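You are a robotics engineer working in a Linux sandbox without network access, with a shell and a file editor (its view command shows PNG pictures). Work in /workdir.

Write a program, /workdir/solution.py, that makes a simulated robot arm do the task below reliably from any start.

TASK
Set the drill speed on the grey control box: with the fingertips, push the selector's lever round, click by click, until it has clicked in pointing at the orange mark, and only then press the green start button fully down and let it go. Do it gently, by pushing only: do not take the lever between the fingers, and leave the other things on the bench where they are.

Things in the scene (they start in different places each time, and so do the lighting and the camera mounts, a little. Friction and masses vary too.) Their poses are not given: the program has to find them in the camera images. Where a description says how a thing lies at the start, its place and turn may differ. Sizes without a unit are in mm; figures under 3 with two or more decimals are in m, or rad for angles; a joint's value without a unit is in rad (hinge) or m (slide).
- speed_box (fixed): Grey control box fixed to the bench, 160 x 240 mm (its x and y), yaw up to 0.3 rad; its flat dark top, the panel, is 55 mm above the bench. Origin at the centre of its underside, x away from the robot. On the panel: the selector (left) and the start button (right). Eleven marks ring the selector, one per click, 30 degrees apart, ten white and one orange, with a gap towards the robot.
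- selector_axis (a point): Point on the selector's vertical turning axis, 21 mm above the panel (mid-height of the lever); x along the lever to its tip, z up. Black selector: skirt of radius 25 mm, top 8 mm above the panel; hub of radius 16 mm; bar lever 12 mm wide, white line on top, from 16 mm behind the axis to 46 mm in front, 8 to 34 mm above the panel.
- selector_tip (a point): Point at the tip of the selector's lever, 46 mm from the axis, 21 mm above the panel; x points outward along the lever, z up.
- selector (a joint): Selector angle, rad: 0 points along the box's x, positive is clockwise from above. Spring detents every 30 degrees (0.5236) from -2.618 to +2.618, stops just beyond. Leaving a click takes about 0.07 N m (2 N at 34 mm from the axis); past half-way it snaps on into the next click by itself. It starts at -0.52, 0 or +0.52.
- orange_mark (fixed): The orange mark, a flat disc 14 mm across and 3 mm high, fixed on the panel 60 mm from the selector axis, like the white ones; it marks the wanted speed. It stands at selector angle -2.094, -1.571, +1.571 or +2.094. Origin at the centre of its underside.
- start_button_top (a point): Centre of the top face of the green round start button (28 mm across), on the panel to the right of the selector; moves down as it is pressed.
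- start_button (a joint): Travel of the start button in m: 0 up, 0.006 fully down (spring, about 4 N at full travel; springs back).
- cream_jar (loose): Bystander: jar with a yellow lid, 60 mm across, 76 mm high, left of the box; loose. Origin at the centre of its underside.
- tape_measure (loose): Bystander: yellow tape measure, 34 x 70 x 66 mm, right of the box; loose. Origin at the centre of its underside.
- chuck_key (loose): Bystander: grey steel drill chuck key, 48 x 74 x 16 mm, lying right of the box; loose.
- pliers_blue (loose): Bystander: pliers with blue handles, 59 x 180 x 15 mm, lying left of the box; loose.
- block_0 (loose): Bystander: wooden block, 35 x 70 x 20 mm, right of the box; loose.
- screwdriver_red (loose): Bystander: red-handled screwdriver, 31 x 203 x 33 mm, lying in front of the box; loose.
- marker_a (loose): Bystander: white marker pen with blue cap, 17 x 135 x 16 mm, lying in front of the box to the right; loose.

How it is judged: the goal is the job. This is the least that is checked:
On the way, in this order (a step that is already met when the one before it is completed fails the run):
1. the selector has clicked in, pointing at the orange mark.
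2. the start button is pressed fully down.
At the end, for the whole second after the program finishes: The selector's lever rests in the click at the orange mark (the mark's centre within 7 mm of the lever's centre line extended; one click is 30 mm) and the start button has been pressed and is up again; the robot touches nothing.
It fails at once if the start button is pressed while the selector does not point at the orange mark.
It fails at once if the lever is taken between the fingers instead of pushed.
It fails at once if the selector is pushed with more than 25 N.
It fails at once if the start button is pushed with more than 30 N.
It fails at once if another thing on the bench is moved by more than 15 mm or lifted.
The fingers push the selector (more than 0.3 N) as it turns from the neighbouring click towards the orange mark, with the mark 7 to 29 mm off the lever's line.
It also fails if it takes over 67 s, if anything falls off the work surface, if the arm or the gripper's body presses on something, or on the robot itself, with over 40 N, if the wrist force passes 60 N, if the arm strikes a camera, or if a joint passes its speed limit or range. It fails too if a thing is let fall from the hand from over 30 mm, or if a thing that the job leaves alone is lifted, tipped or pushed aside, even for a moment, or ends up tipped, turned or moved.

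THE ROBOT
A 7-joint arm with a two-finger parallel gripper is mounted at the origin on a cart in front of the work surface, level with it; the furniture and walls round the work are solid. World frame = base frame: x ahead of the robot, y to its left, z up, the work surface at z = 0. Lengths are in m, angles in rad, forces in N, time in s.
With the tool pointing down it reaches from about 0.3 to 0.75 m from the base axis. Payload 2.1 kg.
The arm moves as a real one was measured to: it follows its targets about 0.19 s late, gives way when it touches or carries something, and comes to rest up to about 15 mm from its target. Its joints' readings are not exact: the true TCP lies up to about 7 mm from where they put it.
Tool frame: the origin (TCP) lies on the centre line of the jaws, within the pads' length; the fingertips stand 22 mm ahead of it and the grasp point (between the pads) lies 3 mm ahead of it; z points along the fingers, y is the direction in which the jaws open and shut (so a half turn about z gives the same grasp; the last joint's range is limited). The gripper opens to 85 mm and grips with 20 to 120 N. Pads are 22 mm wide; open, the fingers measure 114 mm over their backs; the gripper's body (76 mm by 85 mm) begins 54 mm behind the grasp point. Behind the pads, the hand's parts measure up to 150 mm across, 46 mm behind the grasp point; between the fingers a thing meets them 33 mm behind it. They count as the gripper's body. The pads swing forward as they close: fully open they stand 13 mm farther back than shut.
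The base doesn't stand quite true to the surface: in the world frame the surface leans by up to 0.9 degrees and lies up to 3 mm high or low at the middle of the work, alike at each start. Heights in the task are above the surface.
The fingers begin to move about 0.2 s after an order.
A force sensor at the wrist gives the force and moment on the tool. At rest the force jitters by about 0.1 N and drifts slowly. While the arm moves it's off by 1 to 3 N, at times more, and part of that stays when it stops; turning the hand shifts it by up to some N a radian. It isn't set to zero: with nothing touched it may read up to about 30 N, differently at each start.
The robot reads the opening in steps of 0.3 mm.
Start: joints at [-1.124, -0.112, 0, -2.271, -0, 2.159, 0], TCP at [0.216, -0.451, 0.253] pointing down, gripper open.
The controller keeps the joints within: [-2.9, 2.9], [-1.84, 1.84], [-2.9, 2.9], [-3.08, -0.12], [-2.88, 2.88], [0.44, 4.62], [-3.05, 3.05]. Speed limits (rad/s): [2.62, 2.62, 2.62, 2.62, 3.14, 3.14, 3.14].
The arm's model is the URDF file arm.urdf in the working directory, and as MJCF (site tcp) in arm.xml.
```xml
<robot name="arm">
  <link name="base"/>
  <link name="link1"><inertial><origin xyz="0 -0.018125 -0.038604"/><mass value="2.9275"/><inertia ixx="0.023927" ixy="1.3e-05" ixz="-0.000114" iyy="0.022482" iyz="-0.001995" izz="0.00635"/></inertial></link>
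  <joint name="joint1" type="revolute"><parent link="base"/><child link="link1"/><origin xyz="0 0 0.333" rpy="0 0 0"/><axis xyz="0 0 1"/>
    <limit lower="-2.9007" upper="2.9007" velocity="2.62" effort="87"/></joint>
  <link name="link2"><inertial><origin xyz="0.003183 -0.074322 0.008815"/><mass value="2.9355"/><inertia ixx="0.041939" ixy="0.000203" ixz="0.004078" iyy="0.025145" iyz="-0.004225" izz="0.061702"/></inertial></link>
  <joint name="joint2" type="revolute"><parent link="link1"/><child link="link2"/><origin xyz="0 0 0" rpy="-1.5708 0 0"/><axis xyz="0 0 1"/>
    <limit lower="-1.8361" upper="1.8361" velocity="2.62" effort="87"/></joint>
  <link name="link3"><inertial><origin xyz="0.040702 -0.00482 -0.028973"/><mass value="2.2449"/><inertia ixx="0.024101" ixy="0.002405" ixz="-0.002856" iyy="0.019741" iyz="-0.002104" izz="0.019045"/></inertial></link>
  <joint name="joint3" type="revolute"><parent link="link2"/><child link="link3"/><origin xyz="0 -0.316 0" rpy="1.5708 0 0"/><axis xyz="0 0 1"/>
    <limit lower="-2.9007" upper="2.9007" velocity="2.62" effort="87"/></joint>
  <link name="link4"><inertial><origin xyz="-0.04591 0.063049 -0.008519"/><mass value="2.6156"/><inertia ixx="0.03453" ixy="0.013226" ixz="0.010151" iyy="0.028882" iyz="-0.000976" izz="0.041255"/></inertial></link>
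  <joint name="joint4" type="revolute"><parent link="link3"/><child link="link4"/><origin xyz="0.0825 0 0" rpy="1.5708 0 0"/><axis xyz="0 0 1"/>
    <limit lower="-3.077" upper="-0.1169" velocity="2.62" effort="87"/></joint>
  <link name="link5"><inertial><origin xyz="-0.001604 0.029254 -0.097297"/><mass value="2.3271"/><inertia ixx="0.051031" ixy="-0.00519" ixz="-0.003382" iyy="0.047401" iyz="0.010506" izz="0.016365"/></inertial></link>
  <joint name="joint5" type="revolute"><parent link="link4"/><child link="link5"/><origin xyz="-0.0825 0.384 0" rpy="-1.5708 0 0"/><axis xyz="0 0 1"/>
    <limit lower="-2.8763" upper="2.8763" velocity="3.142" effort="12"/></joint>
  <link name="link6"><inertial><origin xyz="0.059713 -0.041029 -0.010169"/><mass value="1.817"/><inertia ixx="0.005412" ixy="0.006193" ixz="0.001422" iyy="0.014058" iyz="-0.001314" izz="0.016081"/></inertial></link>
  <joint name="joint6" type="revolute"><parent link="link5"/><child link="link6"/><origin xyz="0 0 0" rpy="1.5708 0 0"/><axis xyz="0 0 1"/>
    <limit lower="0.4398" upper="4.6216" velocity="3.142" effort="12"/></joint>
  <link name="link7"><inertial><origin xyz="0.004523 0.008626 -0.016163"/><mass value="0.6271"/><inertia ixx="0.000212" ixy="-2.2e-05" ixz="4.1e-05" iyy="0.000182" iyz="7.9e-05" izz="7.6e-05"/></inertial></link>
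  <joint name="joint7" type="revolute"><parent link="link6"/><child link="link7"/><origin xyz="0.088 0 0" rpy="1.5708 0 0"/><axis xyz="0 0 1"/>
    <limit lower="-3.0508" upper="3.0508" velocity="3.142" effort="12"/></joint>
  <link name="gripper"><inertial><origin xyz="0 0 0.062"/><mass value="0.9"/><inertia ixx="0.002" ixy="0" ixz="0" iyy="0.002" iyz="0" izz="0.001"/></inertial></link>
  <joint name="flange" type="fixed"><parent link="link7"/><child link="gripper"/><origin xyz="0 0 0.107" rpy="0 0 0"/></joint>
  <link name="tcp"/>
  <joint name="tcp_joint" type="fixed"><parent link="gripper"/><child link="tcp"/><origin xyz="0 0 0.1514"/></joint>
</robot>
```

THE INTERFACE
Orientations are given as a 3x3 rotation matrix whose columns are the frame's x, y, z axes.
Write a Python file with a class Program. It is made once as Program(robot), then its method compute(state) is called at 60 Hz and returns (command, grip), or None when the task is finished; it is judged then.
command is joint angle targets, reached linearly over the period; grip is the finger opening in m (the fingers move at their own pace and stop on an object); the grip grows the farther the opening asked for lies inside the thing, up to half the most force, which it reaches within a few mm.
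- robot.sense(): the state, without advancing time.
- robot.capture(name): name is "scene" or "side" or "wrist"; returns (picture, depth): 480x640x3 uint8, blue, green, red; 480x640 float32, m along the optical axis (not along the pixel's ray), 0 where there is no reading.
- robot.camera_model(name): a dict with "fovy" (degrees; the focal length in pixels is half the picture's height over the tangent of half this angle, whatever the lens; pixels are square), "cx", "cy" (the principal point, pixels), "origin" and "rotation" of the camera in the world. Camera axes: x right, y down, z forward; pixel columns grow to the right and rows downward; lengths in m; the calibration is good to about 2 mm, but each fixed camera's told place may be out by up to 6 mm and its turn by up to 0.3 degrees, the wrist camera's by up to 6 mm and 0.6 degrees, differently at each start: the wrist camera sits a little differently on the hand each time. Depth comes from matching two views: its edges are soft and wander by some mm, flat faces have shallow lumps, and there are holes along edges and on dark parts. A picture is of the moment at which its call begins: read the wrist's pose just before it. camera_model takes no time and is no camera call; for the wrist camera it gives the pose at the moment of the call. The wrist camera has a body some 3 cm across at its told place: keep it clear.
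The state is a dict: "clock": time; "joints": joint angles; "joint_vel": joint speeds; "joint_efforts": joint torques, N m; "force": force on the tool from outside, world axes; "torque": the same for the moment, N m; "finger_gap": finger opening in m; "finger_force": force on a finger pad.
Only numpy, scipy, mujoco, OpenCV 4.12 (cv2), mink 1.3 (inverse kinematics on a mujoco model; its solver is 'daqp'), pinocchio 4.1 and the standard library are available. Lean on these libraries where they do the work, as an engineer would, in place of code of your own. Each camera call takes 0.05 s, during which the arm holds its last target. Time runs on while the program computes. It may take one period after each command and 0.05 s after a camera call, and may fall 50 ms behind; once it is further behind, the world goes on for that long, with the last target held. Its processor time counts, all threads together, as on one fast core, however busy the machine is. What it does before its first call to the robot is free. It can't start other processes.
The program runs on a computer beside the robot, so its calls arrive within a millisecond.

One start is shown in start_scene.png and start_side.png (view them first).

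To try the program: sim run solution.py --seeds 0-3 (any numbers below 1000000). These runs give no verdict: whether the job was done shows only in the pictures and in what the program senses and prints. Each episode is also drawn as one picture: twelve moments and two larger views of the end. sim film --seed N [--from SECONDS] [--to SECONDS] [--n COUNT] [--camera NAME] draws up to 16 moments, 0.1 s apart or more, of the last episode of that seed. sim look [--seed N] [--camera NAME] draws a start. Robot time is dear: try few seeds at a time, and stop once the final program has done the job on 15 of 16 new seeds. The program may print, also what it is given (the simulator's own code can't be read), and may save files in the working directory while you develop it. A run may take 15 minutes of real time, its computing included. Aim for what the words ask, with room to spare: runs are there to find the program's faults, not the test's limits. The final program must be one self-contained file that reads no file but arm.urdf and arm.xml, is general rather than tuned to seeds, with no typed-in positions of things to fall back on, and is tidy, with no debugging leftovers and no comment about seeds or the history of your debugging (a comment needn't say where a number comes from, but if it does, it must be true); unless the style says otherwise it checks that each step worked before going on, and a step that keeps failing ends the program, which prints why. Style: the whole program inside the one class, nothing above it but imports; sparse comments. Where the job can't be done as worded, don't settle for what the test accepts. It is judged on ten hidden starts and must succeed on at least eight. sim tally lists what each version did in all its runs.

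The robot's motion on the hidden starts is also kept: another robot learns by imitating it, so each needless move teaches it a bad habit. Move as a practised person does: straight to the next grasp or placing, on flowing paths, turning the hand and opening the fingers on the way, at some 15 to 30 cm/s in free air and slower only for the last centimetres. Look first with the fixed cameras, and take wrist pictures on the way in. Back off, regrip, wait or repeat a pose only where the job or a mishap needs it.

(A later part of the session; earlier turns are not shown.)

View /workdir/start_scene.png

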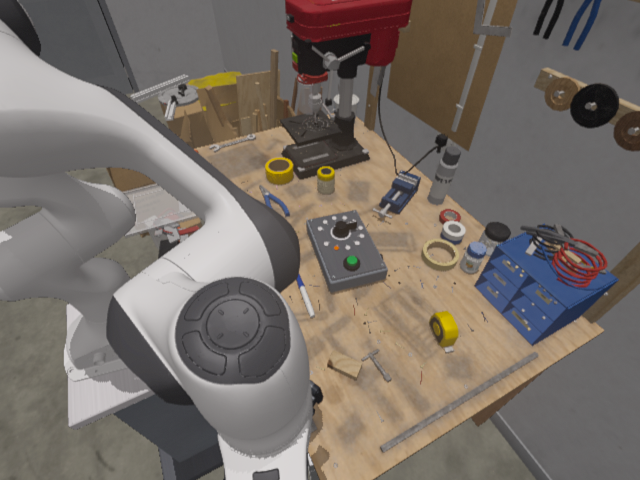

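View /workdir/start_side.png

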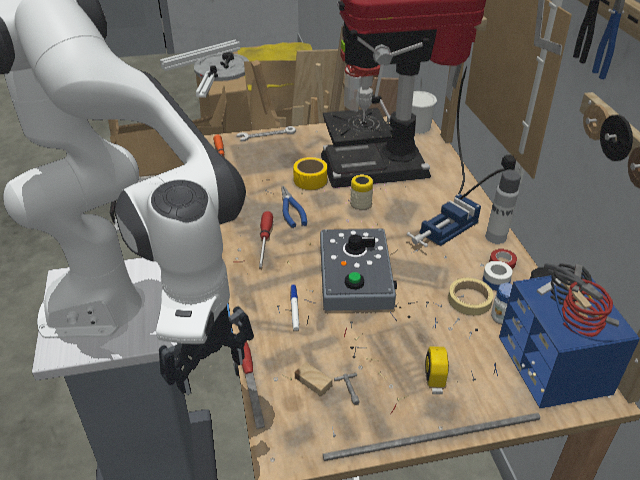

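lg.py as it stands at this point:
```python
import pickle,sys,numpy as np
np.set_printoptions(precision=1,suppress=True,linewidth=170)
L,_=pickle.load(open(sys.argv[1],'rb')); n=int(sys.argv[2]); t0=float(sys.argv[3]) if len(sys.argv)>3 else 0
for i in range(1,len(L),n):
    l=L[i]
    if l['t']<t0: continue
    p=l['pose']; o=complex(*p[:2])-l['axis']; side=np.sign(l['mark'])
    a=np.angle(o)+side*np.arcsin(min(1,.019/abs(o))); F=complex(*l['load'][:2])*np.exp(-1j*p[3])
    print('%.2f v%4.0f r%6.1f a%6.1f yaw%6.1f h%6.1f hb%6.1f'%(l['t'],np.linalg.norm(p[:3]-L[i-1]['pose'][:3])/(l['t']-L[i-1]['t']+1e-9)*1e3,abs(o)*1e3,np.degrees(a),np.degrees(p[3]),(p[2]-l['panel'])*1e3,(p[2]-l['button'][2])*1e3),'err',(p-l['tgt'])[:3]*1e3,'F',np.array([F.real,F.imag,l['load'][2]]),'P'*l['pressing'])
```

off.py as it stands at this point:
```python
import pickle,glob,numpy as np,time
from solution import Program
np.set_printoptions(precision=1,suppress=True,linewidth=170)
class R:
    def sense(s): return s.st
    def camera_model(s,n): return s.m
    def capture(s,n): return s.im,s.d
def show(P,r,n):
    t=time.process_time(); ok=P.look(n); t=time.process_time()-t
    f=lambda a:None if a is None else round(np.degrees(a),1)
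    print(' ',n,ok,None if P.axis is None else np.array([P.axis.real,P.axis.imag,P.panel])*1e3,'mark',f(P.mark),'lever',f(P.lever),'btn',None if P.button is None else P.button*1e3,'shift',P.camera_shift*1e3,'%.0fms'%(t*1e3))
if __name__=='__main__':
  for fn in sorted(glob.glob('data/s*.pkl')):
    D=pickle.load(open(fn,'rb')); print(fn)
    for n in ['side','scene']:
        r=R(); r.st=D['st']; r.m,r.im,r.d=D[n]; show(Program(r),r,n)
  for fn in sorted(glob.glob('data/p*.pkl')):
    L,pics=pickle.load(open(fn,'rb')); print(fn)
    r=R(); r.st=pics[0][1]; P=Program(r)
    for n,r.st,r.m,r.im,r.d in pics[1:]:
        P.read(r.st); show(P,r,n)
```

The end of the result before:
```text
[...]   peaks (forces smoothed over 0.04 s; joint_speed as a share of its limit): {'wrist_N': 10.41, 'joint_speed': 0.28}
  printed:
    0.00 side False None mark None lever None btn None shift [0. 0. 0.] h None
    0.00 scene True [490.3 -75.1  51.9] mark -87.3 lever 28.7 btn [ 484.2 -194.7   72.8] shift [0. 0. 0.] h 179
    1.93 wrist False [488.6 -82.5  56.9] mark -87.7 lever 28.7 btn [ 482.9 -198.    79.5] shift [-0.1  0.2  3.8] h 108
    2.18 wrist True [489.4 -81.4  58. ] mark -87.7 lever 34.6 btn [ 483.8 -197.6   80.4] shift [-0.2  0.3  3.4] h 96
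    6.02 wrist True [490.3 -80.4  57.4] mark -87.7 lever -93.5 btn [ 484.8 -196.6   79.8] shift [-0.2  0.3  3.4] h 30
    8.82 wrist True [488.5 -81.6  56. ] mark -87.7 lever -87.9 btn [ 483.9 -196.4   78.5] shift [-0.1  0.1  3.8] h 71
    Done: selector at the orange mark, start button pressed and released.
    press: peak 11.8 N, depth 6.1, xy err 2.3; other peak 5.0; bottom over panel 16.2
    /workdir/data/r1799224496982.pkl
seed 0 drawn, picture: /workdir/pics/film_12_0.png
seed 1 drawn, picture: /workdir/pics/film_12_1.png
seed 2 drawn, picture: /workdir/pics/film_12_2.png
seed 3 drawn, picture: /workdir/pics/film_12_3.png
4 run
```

```bash
cd /workdir; python lg.py data/r1799224495191.pkl 5 1.9; python lg.py data/r1799224497746.pkl 5 1.9 | head -55
cat > v4.py <<'E'
from off import *
import cv2,sys
row=[];row2=[]
for fn in sys.argv[1:]:
    L,pics=pickle.load(open(fn,'rb'))
    r=R(); r.st=pics[0][1]; P=Program(r)
    for k,(n,r.st,r.m,r.im,r.d) in enumerate(pics):
        P.read(r.st); P.look(n)
        if k==len(pics)-2:
            im=r.im.copy(); m=r.m; f=240/np.tan(np.radians(m['fovy'])/2)
            def pr(c,h):
                v=m['rotation'].T@(np.array([c.real,c.imag,P.panel+h])-m['origin']-P.hand@P.camera_shift); return int(m['cx']+f*v[0]/v[2]),int(m['cy']+f*v[1]/v[2])
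            cv2.line(im,pr(P.axis,.034),pr(P.axis+.046*np.exp(1j*P.mark),.034),(0,255,0),1)
            row.append(cv2.resize(im[120:370,180:420],None,fx=2,fy=2))
            z=cv2.applyColorMap(np.clip((r.d-.12)/.08*255,0,255).astype('u1'),2); z[r.d==0]=0
            row2.append(cv2.resize(z[120:370,180:420],None,fx=2,fy=2))
cv2.imwrite('o.png',np.vstack([np.hstack(row),np.hstack(row2)]))
E
python v4.py data/r179922449*.pkl
```

View /workdir/o.png

```text
1.90 v 267 r 117.3 a -99.4 yaw -16.6 h 116.8 hb  97.8 err [ 4.1  2.  -0.1] F [0.3 0.6 0.9] 
1.98 v 269 r  96.9 a -92.8 yaw -14.1 h 113.9 hb  94.9 err [4.  2.  0.1] F [-0.3  0.1  0.2] 
2.12 v 238 r  65.1 a -74.1 yaw -10.1 h 106.9 hb  87.8 err [0.8 2.4 0.5] F [ 0.   1.3 -0.6] 
2.20 v 220 r  50.7 a -57.9 yaw  -7.9 h 104.7 hb  85.6 err [-3.2  0.7  1.5] F [ 0.1  0.9 -1. ] 
2.28 v 240 r  43.4 a -31.7 yaw  -5.7 h 100.8 hb  78.0 err [-0.6 -1.1  2.5] F [2.1 1.4 2.1] 
2.42 v 155 r  42.9 a  -7.9 yaw  -3.7 h  85.1 hb  62.3 err [ 1.  -2.  -0.1] F [0.4 0.6 0.2] 
2.50 v 157 r  43.2 a  -5.3 yaw  -3.2 h  72.5 hb  49.8 err [ 1.4 -2.2 -0.9] F [0.8 0.9 0. ] 
2.58 v 137 r  42.6 a  -5.3 yaw  -2.6 h  60.2 hb  37.4 err [ 1.  -2.2 -2.3] F [ 0.1  0.9 -0.9] 
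2.67 v  95 r  42.1 a  -5.3 yaw  -2.0 h  50.9 hb  28.1 err [ 0.4 -2.3 -3.3] F [-0.1  0.   0. ] 
2.75 v  69 r  42.0 a  -5.3 yaw  -1.6 h  44.4 hb  21.6 err [ 0.1 -2.5 -3.6] F [-0.  -0.2  0.3] 
2.83 v  62 r  42.1 a  -5.2 yaw  -1.6 h  39.1 hb  16.3 err [ 0.1 -2.6 -3.1] F [ 0.2 -0.   0.1] 
2.92 v  60 r  42.2 a  -5.3 yaw  -1.6 h  34.1 hb  11.3 err [ 0.2 -2.6 -2.4] F [-0.3 -0.2 -0.1] 
3.00 v  60 r  42.3 a  -5.3 yaw  -1.6 h  29.0 hb   6.3 err [ 0.3 -2.6 -1.7] F [-0.4 -0.2 -0.1] 
3.08 v  54 r  42.2 a  -4.7 yaw  -1.2 h  24.3 hb   1.5 err [ 0.4 -2.3 -1. ] F [-0.1 -0.4 -0.6] 
3.17 v  44 r  41.6 a  -2.3 yaw   0.2 h  20.7 hb  -2.1 err [ 0.3 -1.3 -0.3] F [-0.1 -0.3 -0.4] 
3.25 v  42 r  40.6 a   2.3 yaw   3.1 h  18.9 hb  -3.9 err [0.  0.1 0.2] F [ 0.2  0.3 -1.1] 
3.33 v  60 r  38.2 a   8.7 yaw   7.1 h  18.6 hb  -4.1 err [-2.   1.5  0.6] F [-0.6  0.1 -1. ] 
3.42 v  46 r  35.4 a  16.0 yaw  11.4 h  19.7 hb  -3.1 err [-4.7  2.4  1.7] F [0.7 0.1 0.4] 
3.50 v  19 r  35.6 a  19.7 yaw  15.7 h  20.6 hb  -2.2 err [-4.7  1.8  2.6] F [-0.6 -2.2 -1.9] 
3.58 v  14 r  36.3 a  20.3 yaw  19.8 h  20.5 hb  -2.3 err [-4.5 -0.6  2.5] F [-0.2 -2.3 -1.7] 
3.67 v  24 r  36.7 a  22.0 yaw  24.0 h  20.7 hb  -2.1 err [-4.2 -2.4  2.7] F [ 0.6 -2.  -2. ] 
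3.75 v  38 r  37.3 a  25.6 yaw  28.3 h  20.8 hb  -2.0 err [-3.5 -2.9  2.8] F [-0.1 -1.4 -0.5] 
3.83 v  52 r  38.5 a  30.0 yaw  32.6 h  20.5 hb  -2.2 err [-2.  -2.4  2.5] F [-0.7 -0.3  0.2] 
3.92 v  61 r  40.5 a  34.8 yaw  36.9 h  19.9 hb  -2.9 err [-0.  -1.   1.9] F [-0.4  0.9 -0.3] 
4.00 v  63 r  42.2 a  40.2 yaw  41.3 h  18.8 hb  -4.0 err [1.4 1.1 0.8] F [ 0.2  0.9 -0.2] 
4.08 v  54 r  43.5 a  45.4 yaw  45.7 h  17.6 hb  -5.2 err [ 2.2  2.8 -0.4] F [0.4 0.6 0.3] 
4.17 v  22 r  44.6 a  48.1 yaw  50.0 h  17.0 hb  -5.8 err [ 3.2  2.8 -1. ] F [-0.6 -0.8  1.1] 
4.25 v  16 r  45.2 a  49.3 yaw  54.2 h  17.2 hb  -5.6 err [ 4.5  1.3 -0.8] F [ 0.3 -1.7 -0.6] 
4.33 v  28 r  45.8 a  51.3 yaw  58.5 h  17.2 hb  -5.6 err [ 5.7  0.5 -0.8] F [ 0.7 -1.3  0.5] 
4.42 v  40 r  46.1 a  54.8 yaw  62.8 h  17.2 hb  -5.6 err [ 6.1  0.6 -0.8] F [ 0.9 -1.2  0.5] 
4.50 v  51 r  45.9 a  59.7 yaw  67.1 h  17.2 hb  -5.6 err [ 5.7  1.3 -0.8] F [ 1.2 -0.1  0.9] 
4.58 v  58 r  45.1 a  65.9 yaw  71.5 h  16.8 hb  -5.9 err [ 4.2  2.  -1.2] F [0.2 0.2 0.8] 
4.67 v  58 r  43.7 a  72.8 yaw  75.8 h  16.3 hb  -6.5 err [ 2.1  2.3 -1.7] F [ 0.2  0.2 -0.4] 
4.75 v  32 r  43.4 a  77.3 yaw  80.1 h  16.6 hb  -6.2 err [ 1.8  2.1 -1.4] F [ 1.4 -1.7 -1. ] 
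4.83 v  36 r  43.3 a  81.0 yaw  84.4 h  16.7 hb  -6.1 err [ 2.   2.  -1.3] F [ 1.4 -1.1 -0.5] 
4.92 v  42 r  43.2 a  85.5 yaw  88.8 h  16.7 hb  -6.1 err [ 1.7  2.  -1.3] F [ 1.4 -0.2 -0.5] 
5.00 v  48 r  42.8 a  90.8 yaw  93.1 h  16.7 hb  -6.1 err [ 0.9  2.  -1.3] F [0.5 0.7 0.6] 
5.08 v  54 r  41.8 a  97.2 yaw  97.4 h  16.7 hb  -6.1 err [-0.5  1.5 -1.3] F [1.1 1.1 0.1] 
5.17 v  24 r  40.9 a 103.0 yaw 101.8 h  16.9 hb  -5.9 err [-1.5  0.7 -1.1] F [ 1.2 -1.8 -1.6] 
5.25 v  21 r  41.4 a 104.7 yaw 106.1 h  17.2 hb  -5.6 err [ 0.1  0.8 -0.8] F [ 0.9 -2.2 -2.6] 
5.33 v  30 r  41.7 a 107.2 yaw 110.4 h  17.1 hb  -5.7 err [ 1.3  1.  -0.9] F [ 0.6 -1.1 -0.9] 
5.42 v  42 r  41.6 a 111.7 yaw 114.7 h  17.0 hb  -5.8 err [ 1.1  0.9 -1. ] F [ 0.8 -1.  -1.2] 
5.50 v  52 r  41.3 a 117.5 yaw 119.1 h  17.0 hb  -5.8 err [ 0.1  0.7 -1. ] F [ 0.5  0.2 -0.2] 
5.58 v  58 r  41.4 a 123.9 yaw 123.4 h  16.9 hb  -5.9 err [-1.4  0.6 -1.1] F [0.7 0.4 0.1] 
5.67 v  46 r  41.8 a 129.6 yaw 127.2 h  17.1 hb  -5.7 err [-2.9  0.6 -0.9] F [0.5 1.1 0.1] 
5.75 v   7 r  41.9 a 131.2 yaw 130.0 h  17.6 hb  -5.2 err [-1.9  0.8 -0.4] F [ 1.6 -2.6 -2.1] 
5.83 v  42 r  42.3 a 133.3 yaw 131.2 h  17.7 hb  -5.1 err [-2.5  1.  -0.6] F [-1.3 -1.8 -1.4] 
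5.92 v  67 r  43.1 a 136.6 yaw 131.2 h  20.9 hb  -1.9 err [-5.3  0.9  0.5] F [ 1.3 -0.7 -2.6] 
6.00 v 124 r  43.5 a 137.8 yaw 130.6 h  29.2 hb   6.4 err [-6.8  0.8  2.7] F [ 0.4  1.5 -0.4] 
6.13 v 139 r  41.4 a 140.7 yaw 129.2 h  48.1 hb  25.3 err [-7.3  0.5  5.8] F [0.5 0.3 1.2] 
6.22 v  77 r  40.6 a 140.4 yaw 128.6 h  56.6 hb  33.9 err [-6.9  0.2  6.4] F [1.6 0.3 2.5] 
6.30 v  67 r  36.7 a 144.3 yaw 128.4 h  59.4 hb  36.6 err [-6.5 -1.4  5.7] F [1.5 0.4 1.2] 
6.38 v 127 r  28.7 a 159.8 yaw 128.3 h  58.6 hb  35.9 err [-7.  -3.4  4.2] F [1.7 0.7 0.3] 
6.47 v 167 r  17.4 a 223.1 yaw 128.3 h  57.3 hb  34.6 err [-7.2 -5.2  2.8] F [ 0.7  0.8 -0.1] 
6.55 v 175 r   9.2 a -80.0 yaw 128.2 h  56.4 hb  33.7 err [-6.8 -6.1  1.9] F [1.  0.6 0.8] 
6.63 v 169 r  16.6 a -20.4 yaw 128.2 h  55.9 hb  33.1 err [-6.1 -6.2  1.3] F [-0.1  0.9  0.5] 
6.72 v 163 r  29.0 a -53.6 yaw 128.3 h  55.6 hb  32.8 err [-5.2 -5.8  0.9] F [-0.1  2.1  0.9] 
6.80 v 162 r  42.0 a -61.5 yaw 128.3 h  55.5 hb  32.7 err [-4.3 -5.   0.8] F [ 1.   0.8 -0.7] 
6.88 v 164 r  55.2 a -65.0 yaw 128.4 h  55.5 hb  32.7 err [-3.3 -4.2  0.7] F [0.1 0.4 0.1] 
6.97 v 165 r  68.6 a -67.0 yaw 128.4 h  55.4 hb  32.7 err [-2.3 -3.6  0.6] F [1.2 0.9 0.9] 
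7.05 v 167 r  82.4 a -68.5 yaw 128.4 h  55.4 hb  32.6 err [-1.4 -3.2  0.5] F [-0.   0.1  0. ] 
7.13 v 157 r  95.9 a -69.5 yaw 128.5 h  55.0 hb  32.2 err [-0.6 -2.8  0.2] F [0.7 0.6 1.2] 
7.22 v 130 r 107.0 a -70.2 yaw 128.5 h  53.6 hb  30.8 err [ 0.1 -2.  -0.3] F [-0.1  1.2  0.1] 
7.30 v 106 r 115.6 a -68.3 yaw 128.5 h  50.1 hb  27.4 err [ 5.5 -2.1 -1.1] F [-1.1  1.6  0.5] 
7.38 v  87 r 118.5 a -67.3 yaw 128.5 h  43.9 hb  21.1 err [ 8.  -1.5 -2.8] F [-0.4  1.   0.7] P
7.47 v  90 r 118.4 a -67.3 yaw 128.5 h  36.5 hb  13.7 err [ 7.8 -1.  -4.6] F [-0.3  0.6  0.7] P
7.55 v  76 r 118.0 a -67.7 yaw 128.5 h  29.7 hb   6.9 err [ 6.9 -0.7 -5.6] F [ 0.1  1.1 -0. ] P
7.63 v  55 r 117.7 a -67.9 yaw 128.5 h  24.4 hb   1.6 err [ 6.3 -0.6 -5.5] F [ 0.3  0.8 -0.2] P
7.72 v  27 r 117.7 a -67.9 yaw 128.5 h  21.1 hb  -1.6 err [ 6.3 -0.6 -4.4] F [0.9 0.6 2. ] P
7.80 v   6 r 117.7 a -67.9 yaw 128.5 h  20.1 hb  -2.7 err [ 6.3 -0.6 -2.4] F [1.3 0.9 3. ] P
7.88 v   3 r 117.7 a -67.9 yaw 128.5 h  19.8 hb  -2.9 err [ 6.3 -0.6 -0.4] F [1.4 0.9 3. ] P
7.97 v  10 r 117.7 a -67.9 yaw 128.5 h  19.2 hb  -3.6 err [ 6.3 -0.6  1.1] F [1.4 0.7 3.5] P
8.05 v  17 r 117.7 a -67.9 yaw 128.5 h  18.0 hb  -4.7 err [ 6.3 -0.6  2. ] F [2.1 0.8 3.7] P
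8.13 v   6 r 117.8 a -67.9 yaw 128.5 h  16.8 hb  -6.0 err [ 6.4 -0.6  2.9] F [ 4.6  2.3 12.8] P
8.22 v   8 r 117.8 a -67.9 yaw 128.5 h  17.0 hb  -5.8 err [ 6.4 -0.6  5.1] F [3.8 2.  7.8] P
8.30 v   3 r 117.7 a -67.9 yaw 128.5 h  17.2 hb  -5.6 err [ 6.2 -0.6  5.8] F [1.3 0.4 3.9] P
8.38 v   6 r 117.5 a -68.1 yaw 128.5 h  17.2 hb  -5.6 err [ 5.9 -0.5  5.7] F [-1.9 -1.5  3.6] P
8.47 v  43 r 117.6 a -68.0 yaw 128.5 h  19.5 hb  -3.3 err [ 6.  -0.5  6.8] F [-1.9 -0.8  1.8] P
8.55 v  82 r 117.2 a -68.4 yaw 128.5 h  24.9 hb   2.1 err [ 5.1 -0.3  7.6] F [ 0.4  0.1 -0.4] P
8.63 v 120 r 116.0 a -69.6 yaw 128.5 h  33.1 hb  10.3 err [2.4 0.4 6.4] F [ 0.7  0.3 -0.6] P
8.72 v 143 r 115.4 a -70.2 yaw 128.5 h  44.3 hb  21.5 err [0.9 0.7 4.7] F [ 0.4  0.6 -0.2] P
8.80 v 126 r 115.2 a -70.4 yaw 128.5 h  55.7 hb  32.9 err [0.5 0.8 3.2] F [-0.   0.5  0.8] P
8.88 v  75 r 115.2 a -70.4 yaw 128.5 h  63.8 hb  41.0 err [0.5 0.8 1.8] F [0.1 0.7 1.2] P
8.97 v  20 r 115.2 a -70.4 yaw 128.5 h  67.1 hb  44.4 err [0.4 0.8 0.6] F [0.3 0.6 0.8] P
9.05 v   3 r 115.1 a -70.5 yaw 128.5 h  67.4 hb  44.6 err [ 0.3  0.8 -0.3] F [ 0.3  0.4 -0.2] P
9.13 v   5 r 115.3 a -70.3 yaw 128.5 h  67.5 hb  44.7 err [ 0.6  0.8 -0.3] F [0.3 0.5 0.2] P
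1.92 v 229 r  65.4 a -94.9 yaw -61.7 h 105.1 hb  83.4 err [ 1.8 -0.5 -0.4] F [-0.1 -0.6  1.4] 
2.00 v 195 r  49.0 a -81.7 yaw -62.0 h  98.8 hb  77.2 err [ 1.3 -1.8 -0.5] F [-1.6  1.1  0.7] 
2.13 v 140 r  38.5 a -66.1 yaw -63.2 h  83.1 hb  61.5 err [-0.1 -2.4 -1.8] F [-1.2  0.8 -0.5] 
2.22 v 143 r  39.4 a -64.9 yaw -64.1 h  71.5 hb  49.9 err [-0.3 -2.6 -1.4] F [-0.4  0.4 -0.5] 
2.30 v 123 r  41.1 a -65.4 yaw -64.4 h  60.5 hb  38.9 err [-0.3 -2.4 -1.6] F [ 0.4  0.3 -0.5] 
2.38 v  89 r  41.9 a -65.3 yaw -64.0 h  52.1 hb  30.5 err [-0.4 -1.8 -1.9] F [ 0.1 -0.8 -0.4] 
2.47 v  69 r  42.0 a -64.7 yaw -63.6 h  45.9 hb  24.3 err [-0.2 -1.4 -2. ] F [ 0.3 -0.2 -0.3] 
2.55 v  67 r  42.1 a -64.5 yaw -63.5 h  40.3 hb  18.7 err [-0.2 -1.4 -2. ] F [ 0.1 -0.4  0.3] 
2.63 v  67 r  42.1 a -64.4 yaw -63.5 h  34.7 hb  13.1 err [-0.1 -1.4 -1.8] F [ 0.5 -0.3  0.3] 
2.72 v  65 r  42.1 a -64.4 yaw -63.5 h  29.2 hb   7.6 err [-0.1 -1.4 -1.5] F [-0.1 -0.1 -0.3] 
2.80 v  56 r  42.1 a -64.1 yaw -63.2 h  24.2 hb   2.6 err [ 0.  -1.4 -1.1] F [-0.  -0.4 -0.6] 
2.88 v  37 r  42.1 a -63.4 yaw -61.8 h  20.4 hb  -1.2 err [-0.1 -1.4 -0.6] F [-0.6 -0.6 -0.6] 
2.97 v  23 r  41.7 a -61.0 yaw -59.0 h  18.7 hb  -2.9 err [-0.2 -1.1  0. ] F [ 0.7 -0.   0.4] 
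3.05 v  24 r  40.0 a -61.2 yaw -55.1 h  18.8 hb  -2.8 err [-3.9  0.4  0.8] F [ 0.5 -0.6 -0.1] 
3.13 v  45 r  38.7 a -57.3 yaw -50.7 h  20.6 hb  -1.0 err [-4.9  1.3  2.6] F [0.2 0.2 0.5] 
3.22 v  49 r  38.0 a -51.3 yaw -46.4 h  22.2 hb   0.5 err [-4.4  1.8  4.2] F [ 0.6 -0.5  0.1] 
3.30 v  44 r  37.7 a -45.4 yaw -42.1 h  22.8 hb   1.1 err [-3.8  1.9  4.8] F [ 0.7 -0.3  0.5] 
3.38 v  25 r  38.0 a -42.0 yaw -37.9 h  22.5 hb   0.9 err [-4.2  1.2  4.5] F [-1.  -2.1  2.3] 
3.47 v  23 r  38.6 a -39.9 yaw -33.7 h  22.3 hb   0.6 err [-5.2 -0.1  4.3] F [-1.3 -2.1  2. ] 
3.55 v  33 r  38.8 a -36.5 yaw -29.4 h  22.3 hb   0.6 err [-5.5 -0.9  4.3] F [-0.4 -1.1  1.5] 
3.63 v  44 r  38.6 a -31.6 yaw -25.1 h  22.3 hb   0.6 err [-5.2 -1.   4.3] F [-0.  -1.3  1. ] 
3.72 v  53 r  38.2 a -25.1 yaw -20.8 h  21.9 hb   0.3 err [-4.4 -0.4  3.9] F [ 0.3 -0.6  0.5] 
3.80 v  57 r  37.5 a -17.7 yaw -16.4 h  21.0 hb  -0.6 err [-3.6  0.9  3. ] F [0.2 0.8 0.6] 
3.88 v  39 r  37.2 a -11.2 yaw -12.1 h  20.2 hb  -1.4 err [-3.   1.7  2.2] F [-1.8 -1.7  2.3] 
3.97 v  23 r  37.6 a  -8.4 yaw  -7.8 h  20.0 hb  -1.6 err [-3.3  0.6  2. ] F [-0.5 -1.2  1. ] 
4.05 v  28 r  38.0 a  -5.5 yaw  -3.5 h  20.0 hb  -1.6 err [-3.4 -0.4  2. ] F [ 0.5 -1.6  0.3] 
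4.13 v  39 r  38.1 a  -1.2 yaw   0.8 h  19.9 hb  -1.7 err [-3.3 -0.7  1.9] F [-0.6 -1.   0.4] 
4.22 v  49 r  37.9 a   4.6 yaw   5.2 h  19.7 hb  -2.0 err [-3.  -0.1  1.7] F [ 0.3  0.2 -0.1] 
4.30 v  58 r  38.1 a  11.4 yaw   9.5 h  19.1 hb  -2.5 err [-2.2  1.2  1.1] F [ 1.   0.5 -0.5] 
4.38 v  40 r  39.1 a  17.0 yaw  13.9 h  18.4 hb  -3.2 err [-1.   2.2  0.4] F [-2.  -1.6  0.7] 
4.47 v  29 r  40.7 a  18.3 yaw  18.2 h  18.3 hb  -3.3 err [0.2 0.7 0.3] F [-1.1 -0.4 -0.3] 
4.55 v  30 r  42.6 a  18.9 yaw  22.5 h  18.2 hb  -3.4 err [ 1.9 -1.3  0.2] F [-1.  -1.1  0.1] 
4.63 v  36 r  44.4 a  20.4 yaw  26.8 h  17.6 hb  -4.0 err [ 3.7 -2.5 -0.4] F [-0.9 -1.2  1.2] 
4.72 v  44 r  45.8 a  23.4 yaw  31.1 h  16.8 hb  -4.9 err [ 5.2 -2.7 -1.2] F [-0.1 -1.5  1.2] 
4.80 v  53 r  46.6 a  27.8 yaw  35.5 h  15.9 hb  -5.8 err [ 6.2 -1.8 -2.1] F [ 0.7 -0.3 -0.2] 
4.88 v  59 r  47.1 a  33.1 yaw  39.8 h  14.9 hb  -6.7 err [ 6.7 -0.2 -3.1] F [ 0.9 -0.6  0.1] 
4.97 v  60 r  47.2 a  39.1 yaw  44.2 h  13.9 hb  -7.7 err [ 6.4  1.7 -4.1] F [ 0.1  0.6 -0.7] 
5.05 v  50 r  47.3 a  44.5 yaw  48.6 h  13.3 hb  -8.3 err [ 6.   3.1 -4.7] F [-0.1 -0.2 -0.8] 
5.13 v  22 r  47.4 a  47.4 yaw  52.9 h  13.6 hb  -8.0 err [ 6.3  2.5 -4.4] F [ 1.  -1.9 -2.2] 
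5.22 v  25 r  47.7 a  49.5 yaw  57.2 h  14.0 hb  -7.6 err [ 7.2  1.6 -4. ] F [ 1.5 -2.  -2.5] 
5.30 v  34 r  47.8 a  52.4 yaw  61.5 h  14.2 hb  -7.4 err [ 7.7  1.2 -3.8] F [ 1.8 -1.2 -1.9] 
5.38 v  39 r  47.7 a  56.2 yaw  65.7 h  14.4 hb  -7.2 err [ 7.7  1.4 -3.6] F [ 1.9 -0.5 -1.4] 
5.47 v  34 r  47.2 a  60.2 yaw  68.9 h  14.7 hb  -6.9 err [ 7.2  1.5 -3.3] F [ 1.   0.  -0.4] 
5.55 v  66 r  45.6 a  64.4 yaw  70.7 h  15.0 hb  -6.6 err [ 5.3  1.4 -3. ] F [ 1.1  0.2 -0.1] 
5.63 v  75 r  40.1 a  76.3 yaw  71.2 h  16.9 hb  -4.7 err [-2.5  1.6 -2.2] F [ 1.6 -1.5 -4.4] 
5.72 v 109 r  39.0 a  78.8 yaw  70.8 h  24.0 hb   2.3 err [-4.2  1.7  0.5] F [ 0.7 -1.7 -2.1] 
5.85 v 155 r  36.8 a  80.9 yaw  69.4 h  42.4 hb  20.8 err [-5.5  1.5  4.8] F [-0.2  0.4  0.7] 
5.93 v 107 r  36.4 a  80.1 yaw  68.8 h  53.3 hb  31.7 err [-5.6  1.3  6.2] F [-0.1  0.3  0.9] 
6.02 v  52 r  34.9 a  79.7 yaw  68.4 h  58.6 hb  36.9 err [-5.5  0.5  6.2] F [1.5 0.1 1.2] 
6.10 v  97 r  30.5 a  78.5 yaw  68.3 h  58.9 hb  37.3 err [-4. -1.  5.] F [1.6 0.4 0.6] 
6.18 v 154 r  24.0 a  75.0 yaw  68.3 h  56.3 hb  34.7 err [-0.9 -3.   2.2] F [1.6 0.6 0.2] 
6.27 v 181 r  17.0 a  77.1 yaw  68.2 h  53.1 hb  31.4 err [-0.5 -4.5 -1.1] F [-0.8 -0.1 -0.3] 
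6.35 v 177 r  19.8 a  14.1 yaw  68.2 h  50.9 hb  29.2 err [-0.8 -5.4 -3.4] F [ 1.3  1.  -0.3] 
6.43 v 169 r  30.0 a -44.3 yaw  68.2 h  50.1 hb  28.5 err [-0.9 -5.6 -4.3] F [ 0.3  0.  -0.5] 
6.52 v 163 r  42.2 a -67.2 yaw  68.2 h  50.5 hb  28.8 err [-0.7 -5.4 -4. ] F [-0.1 -0.2 -0.1]
```

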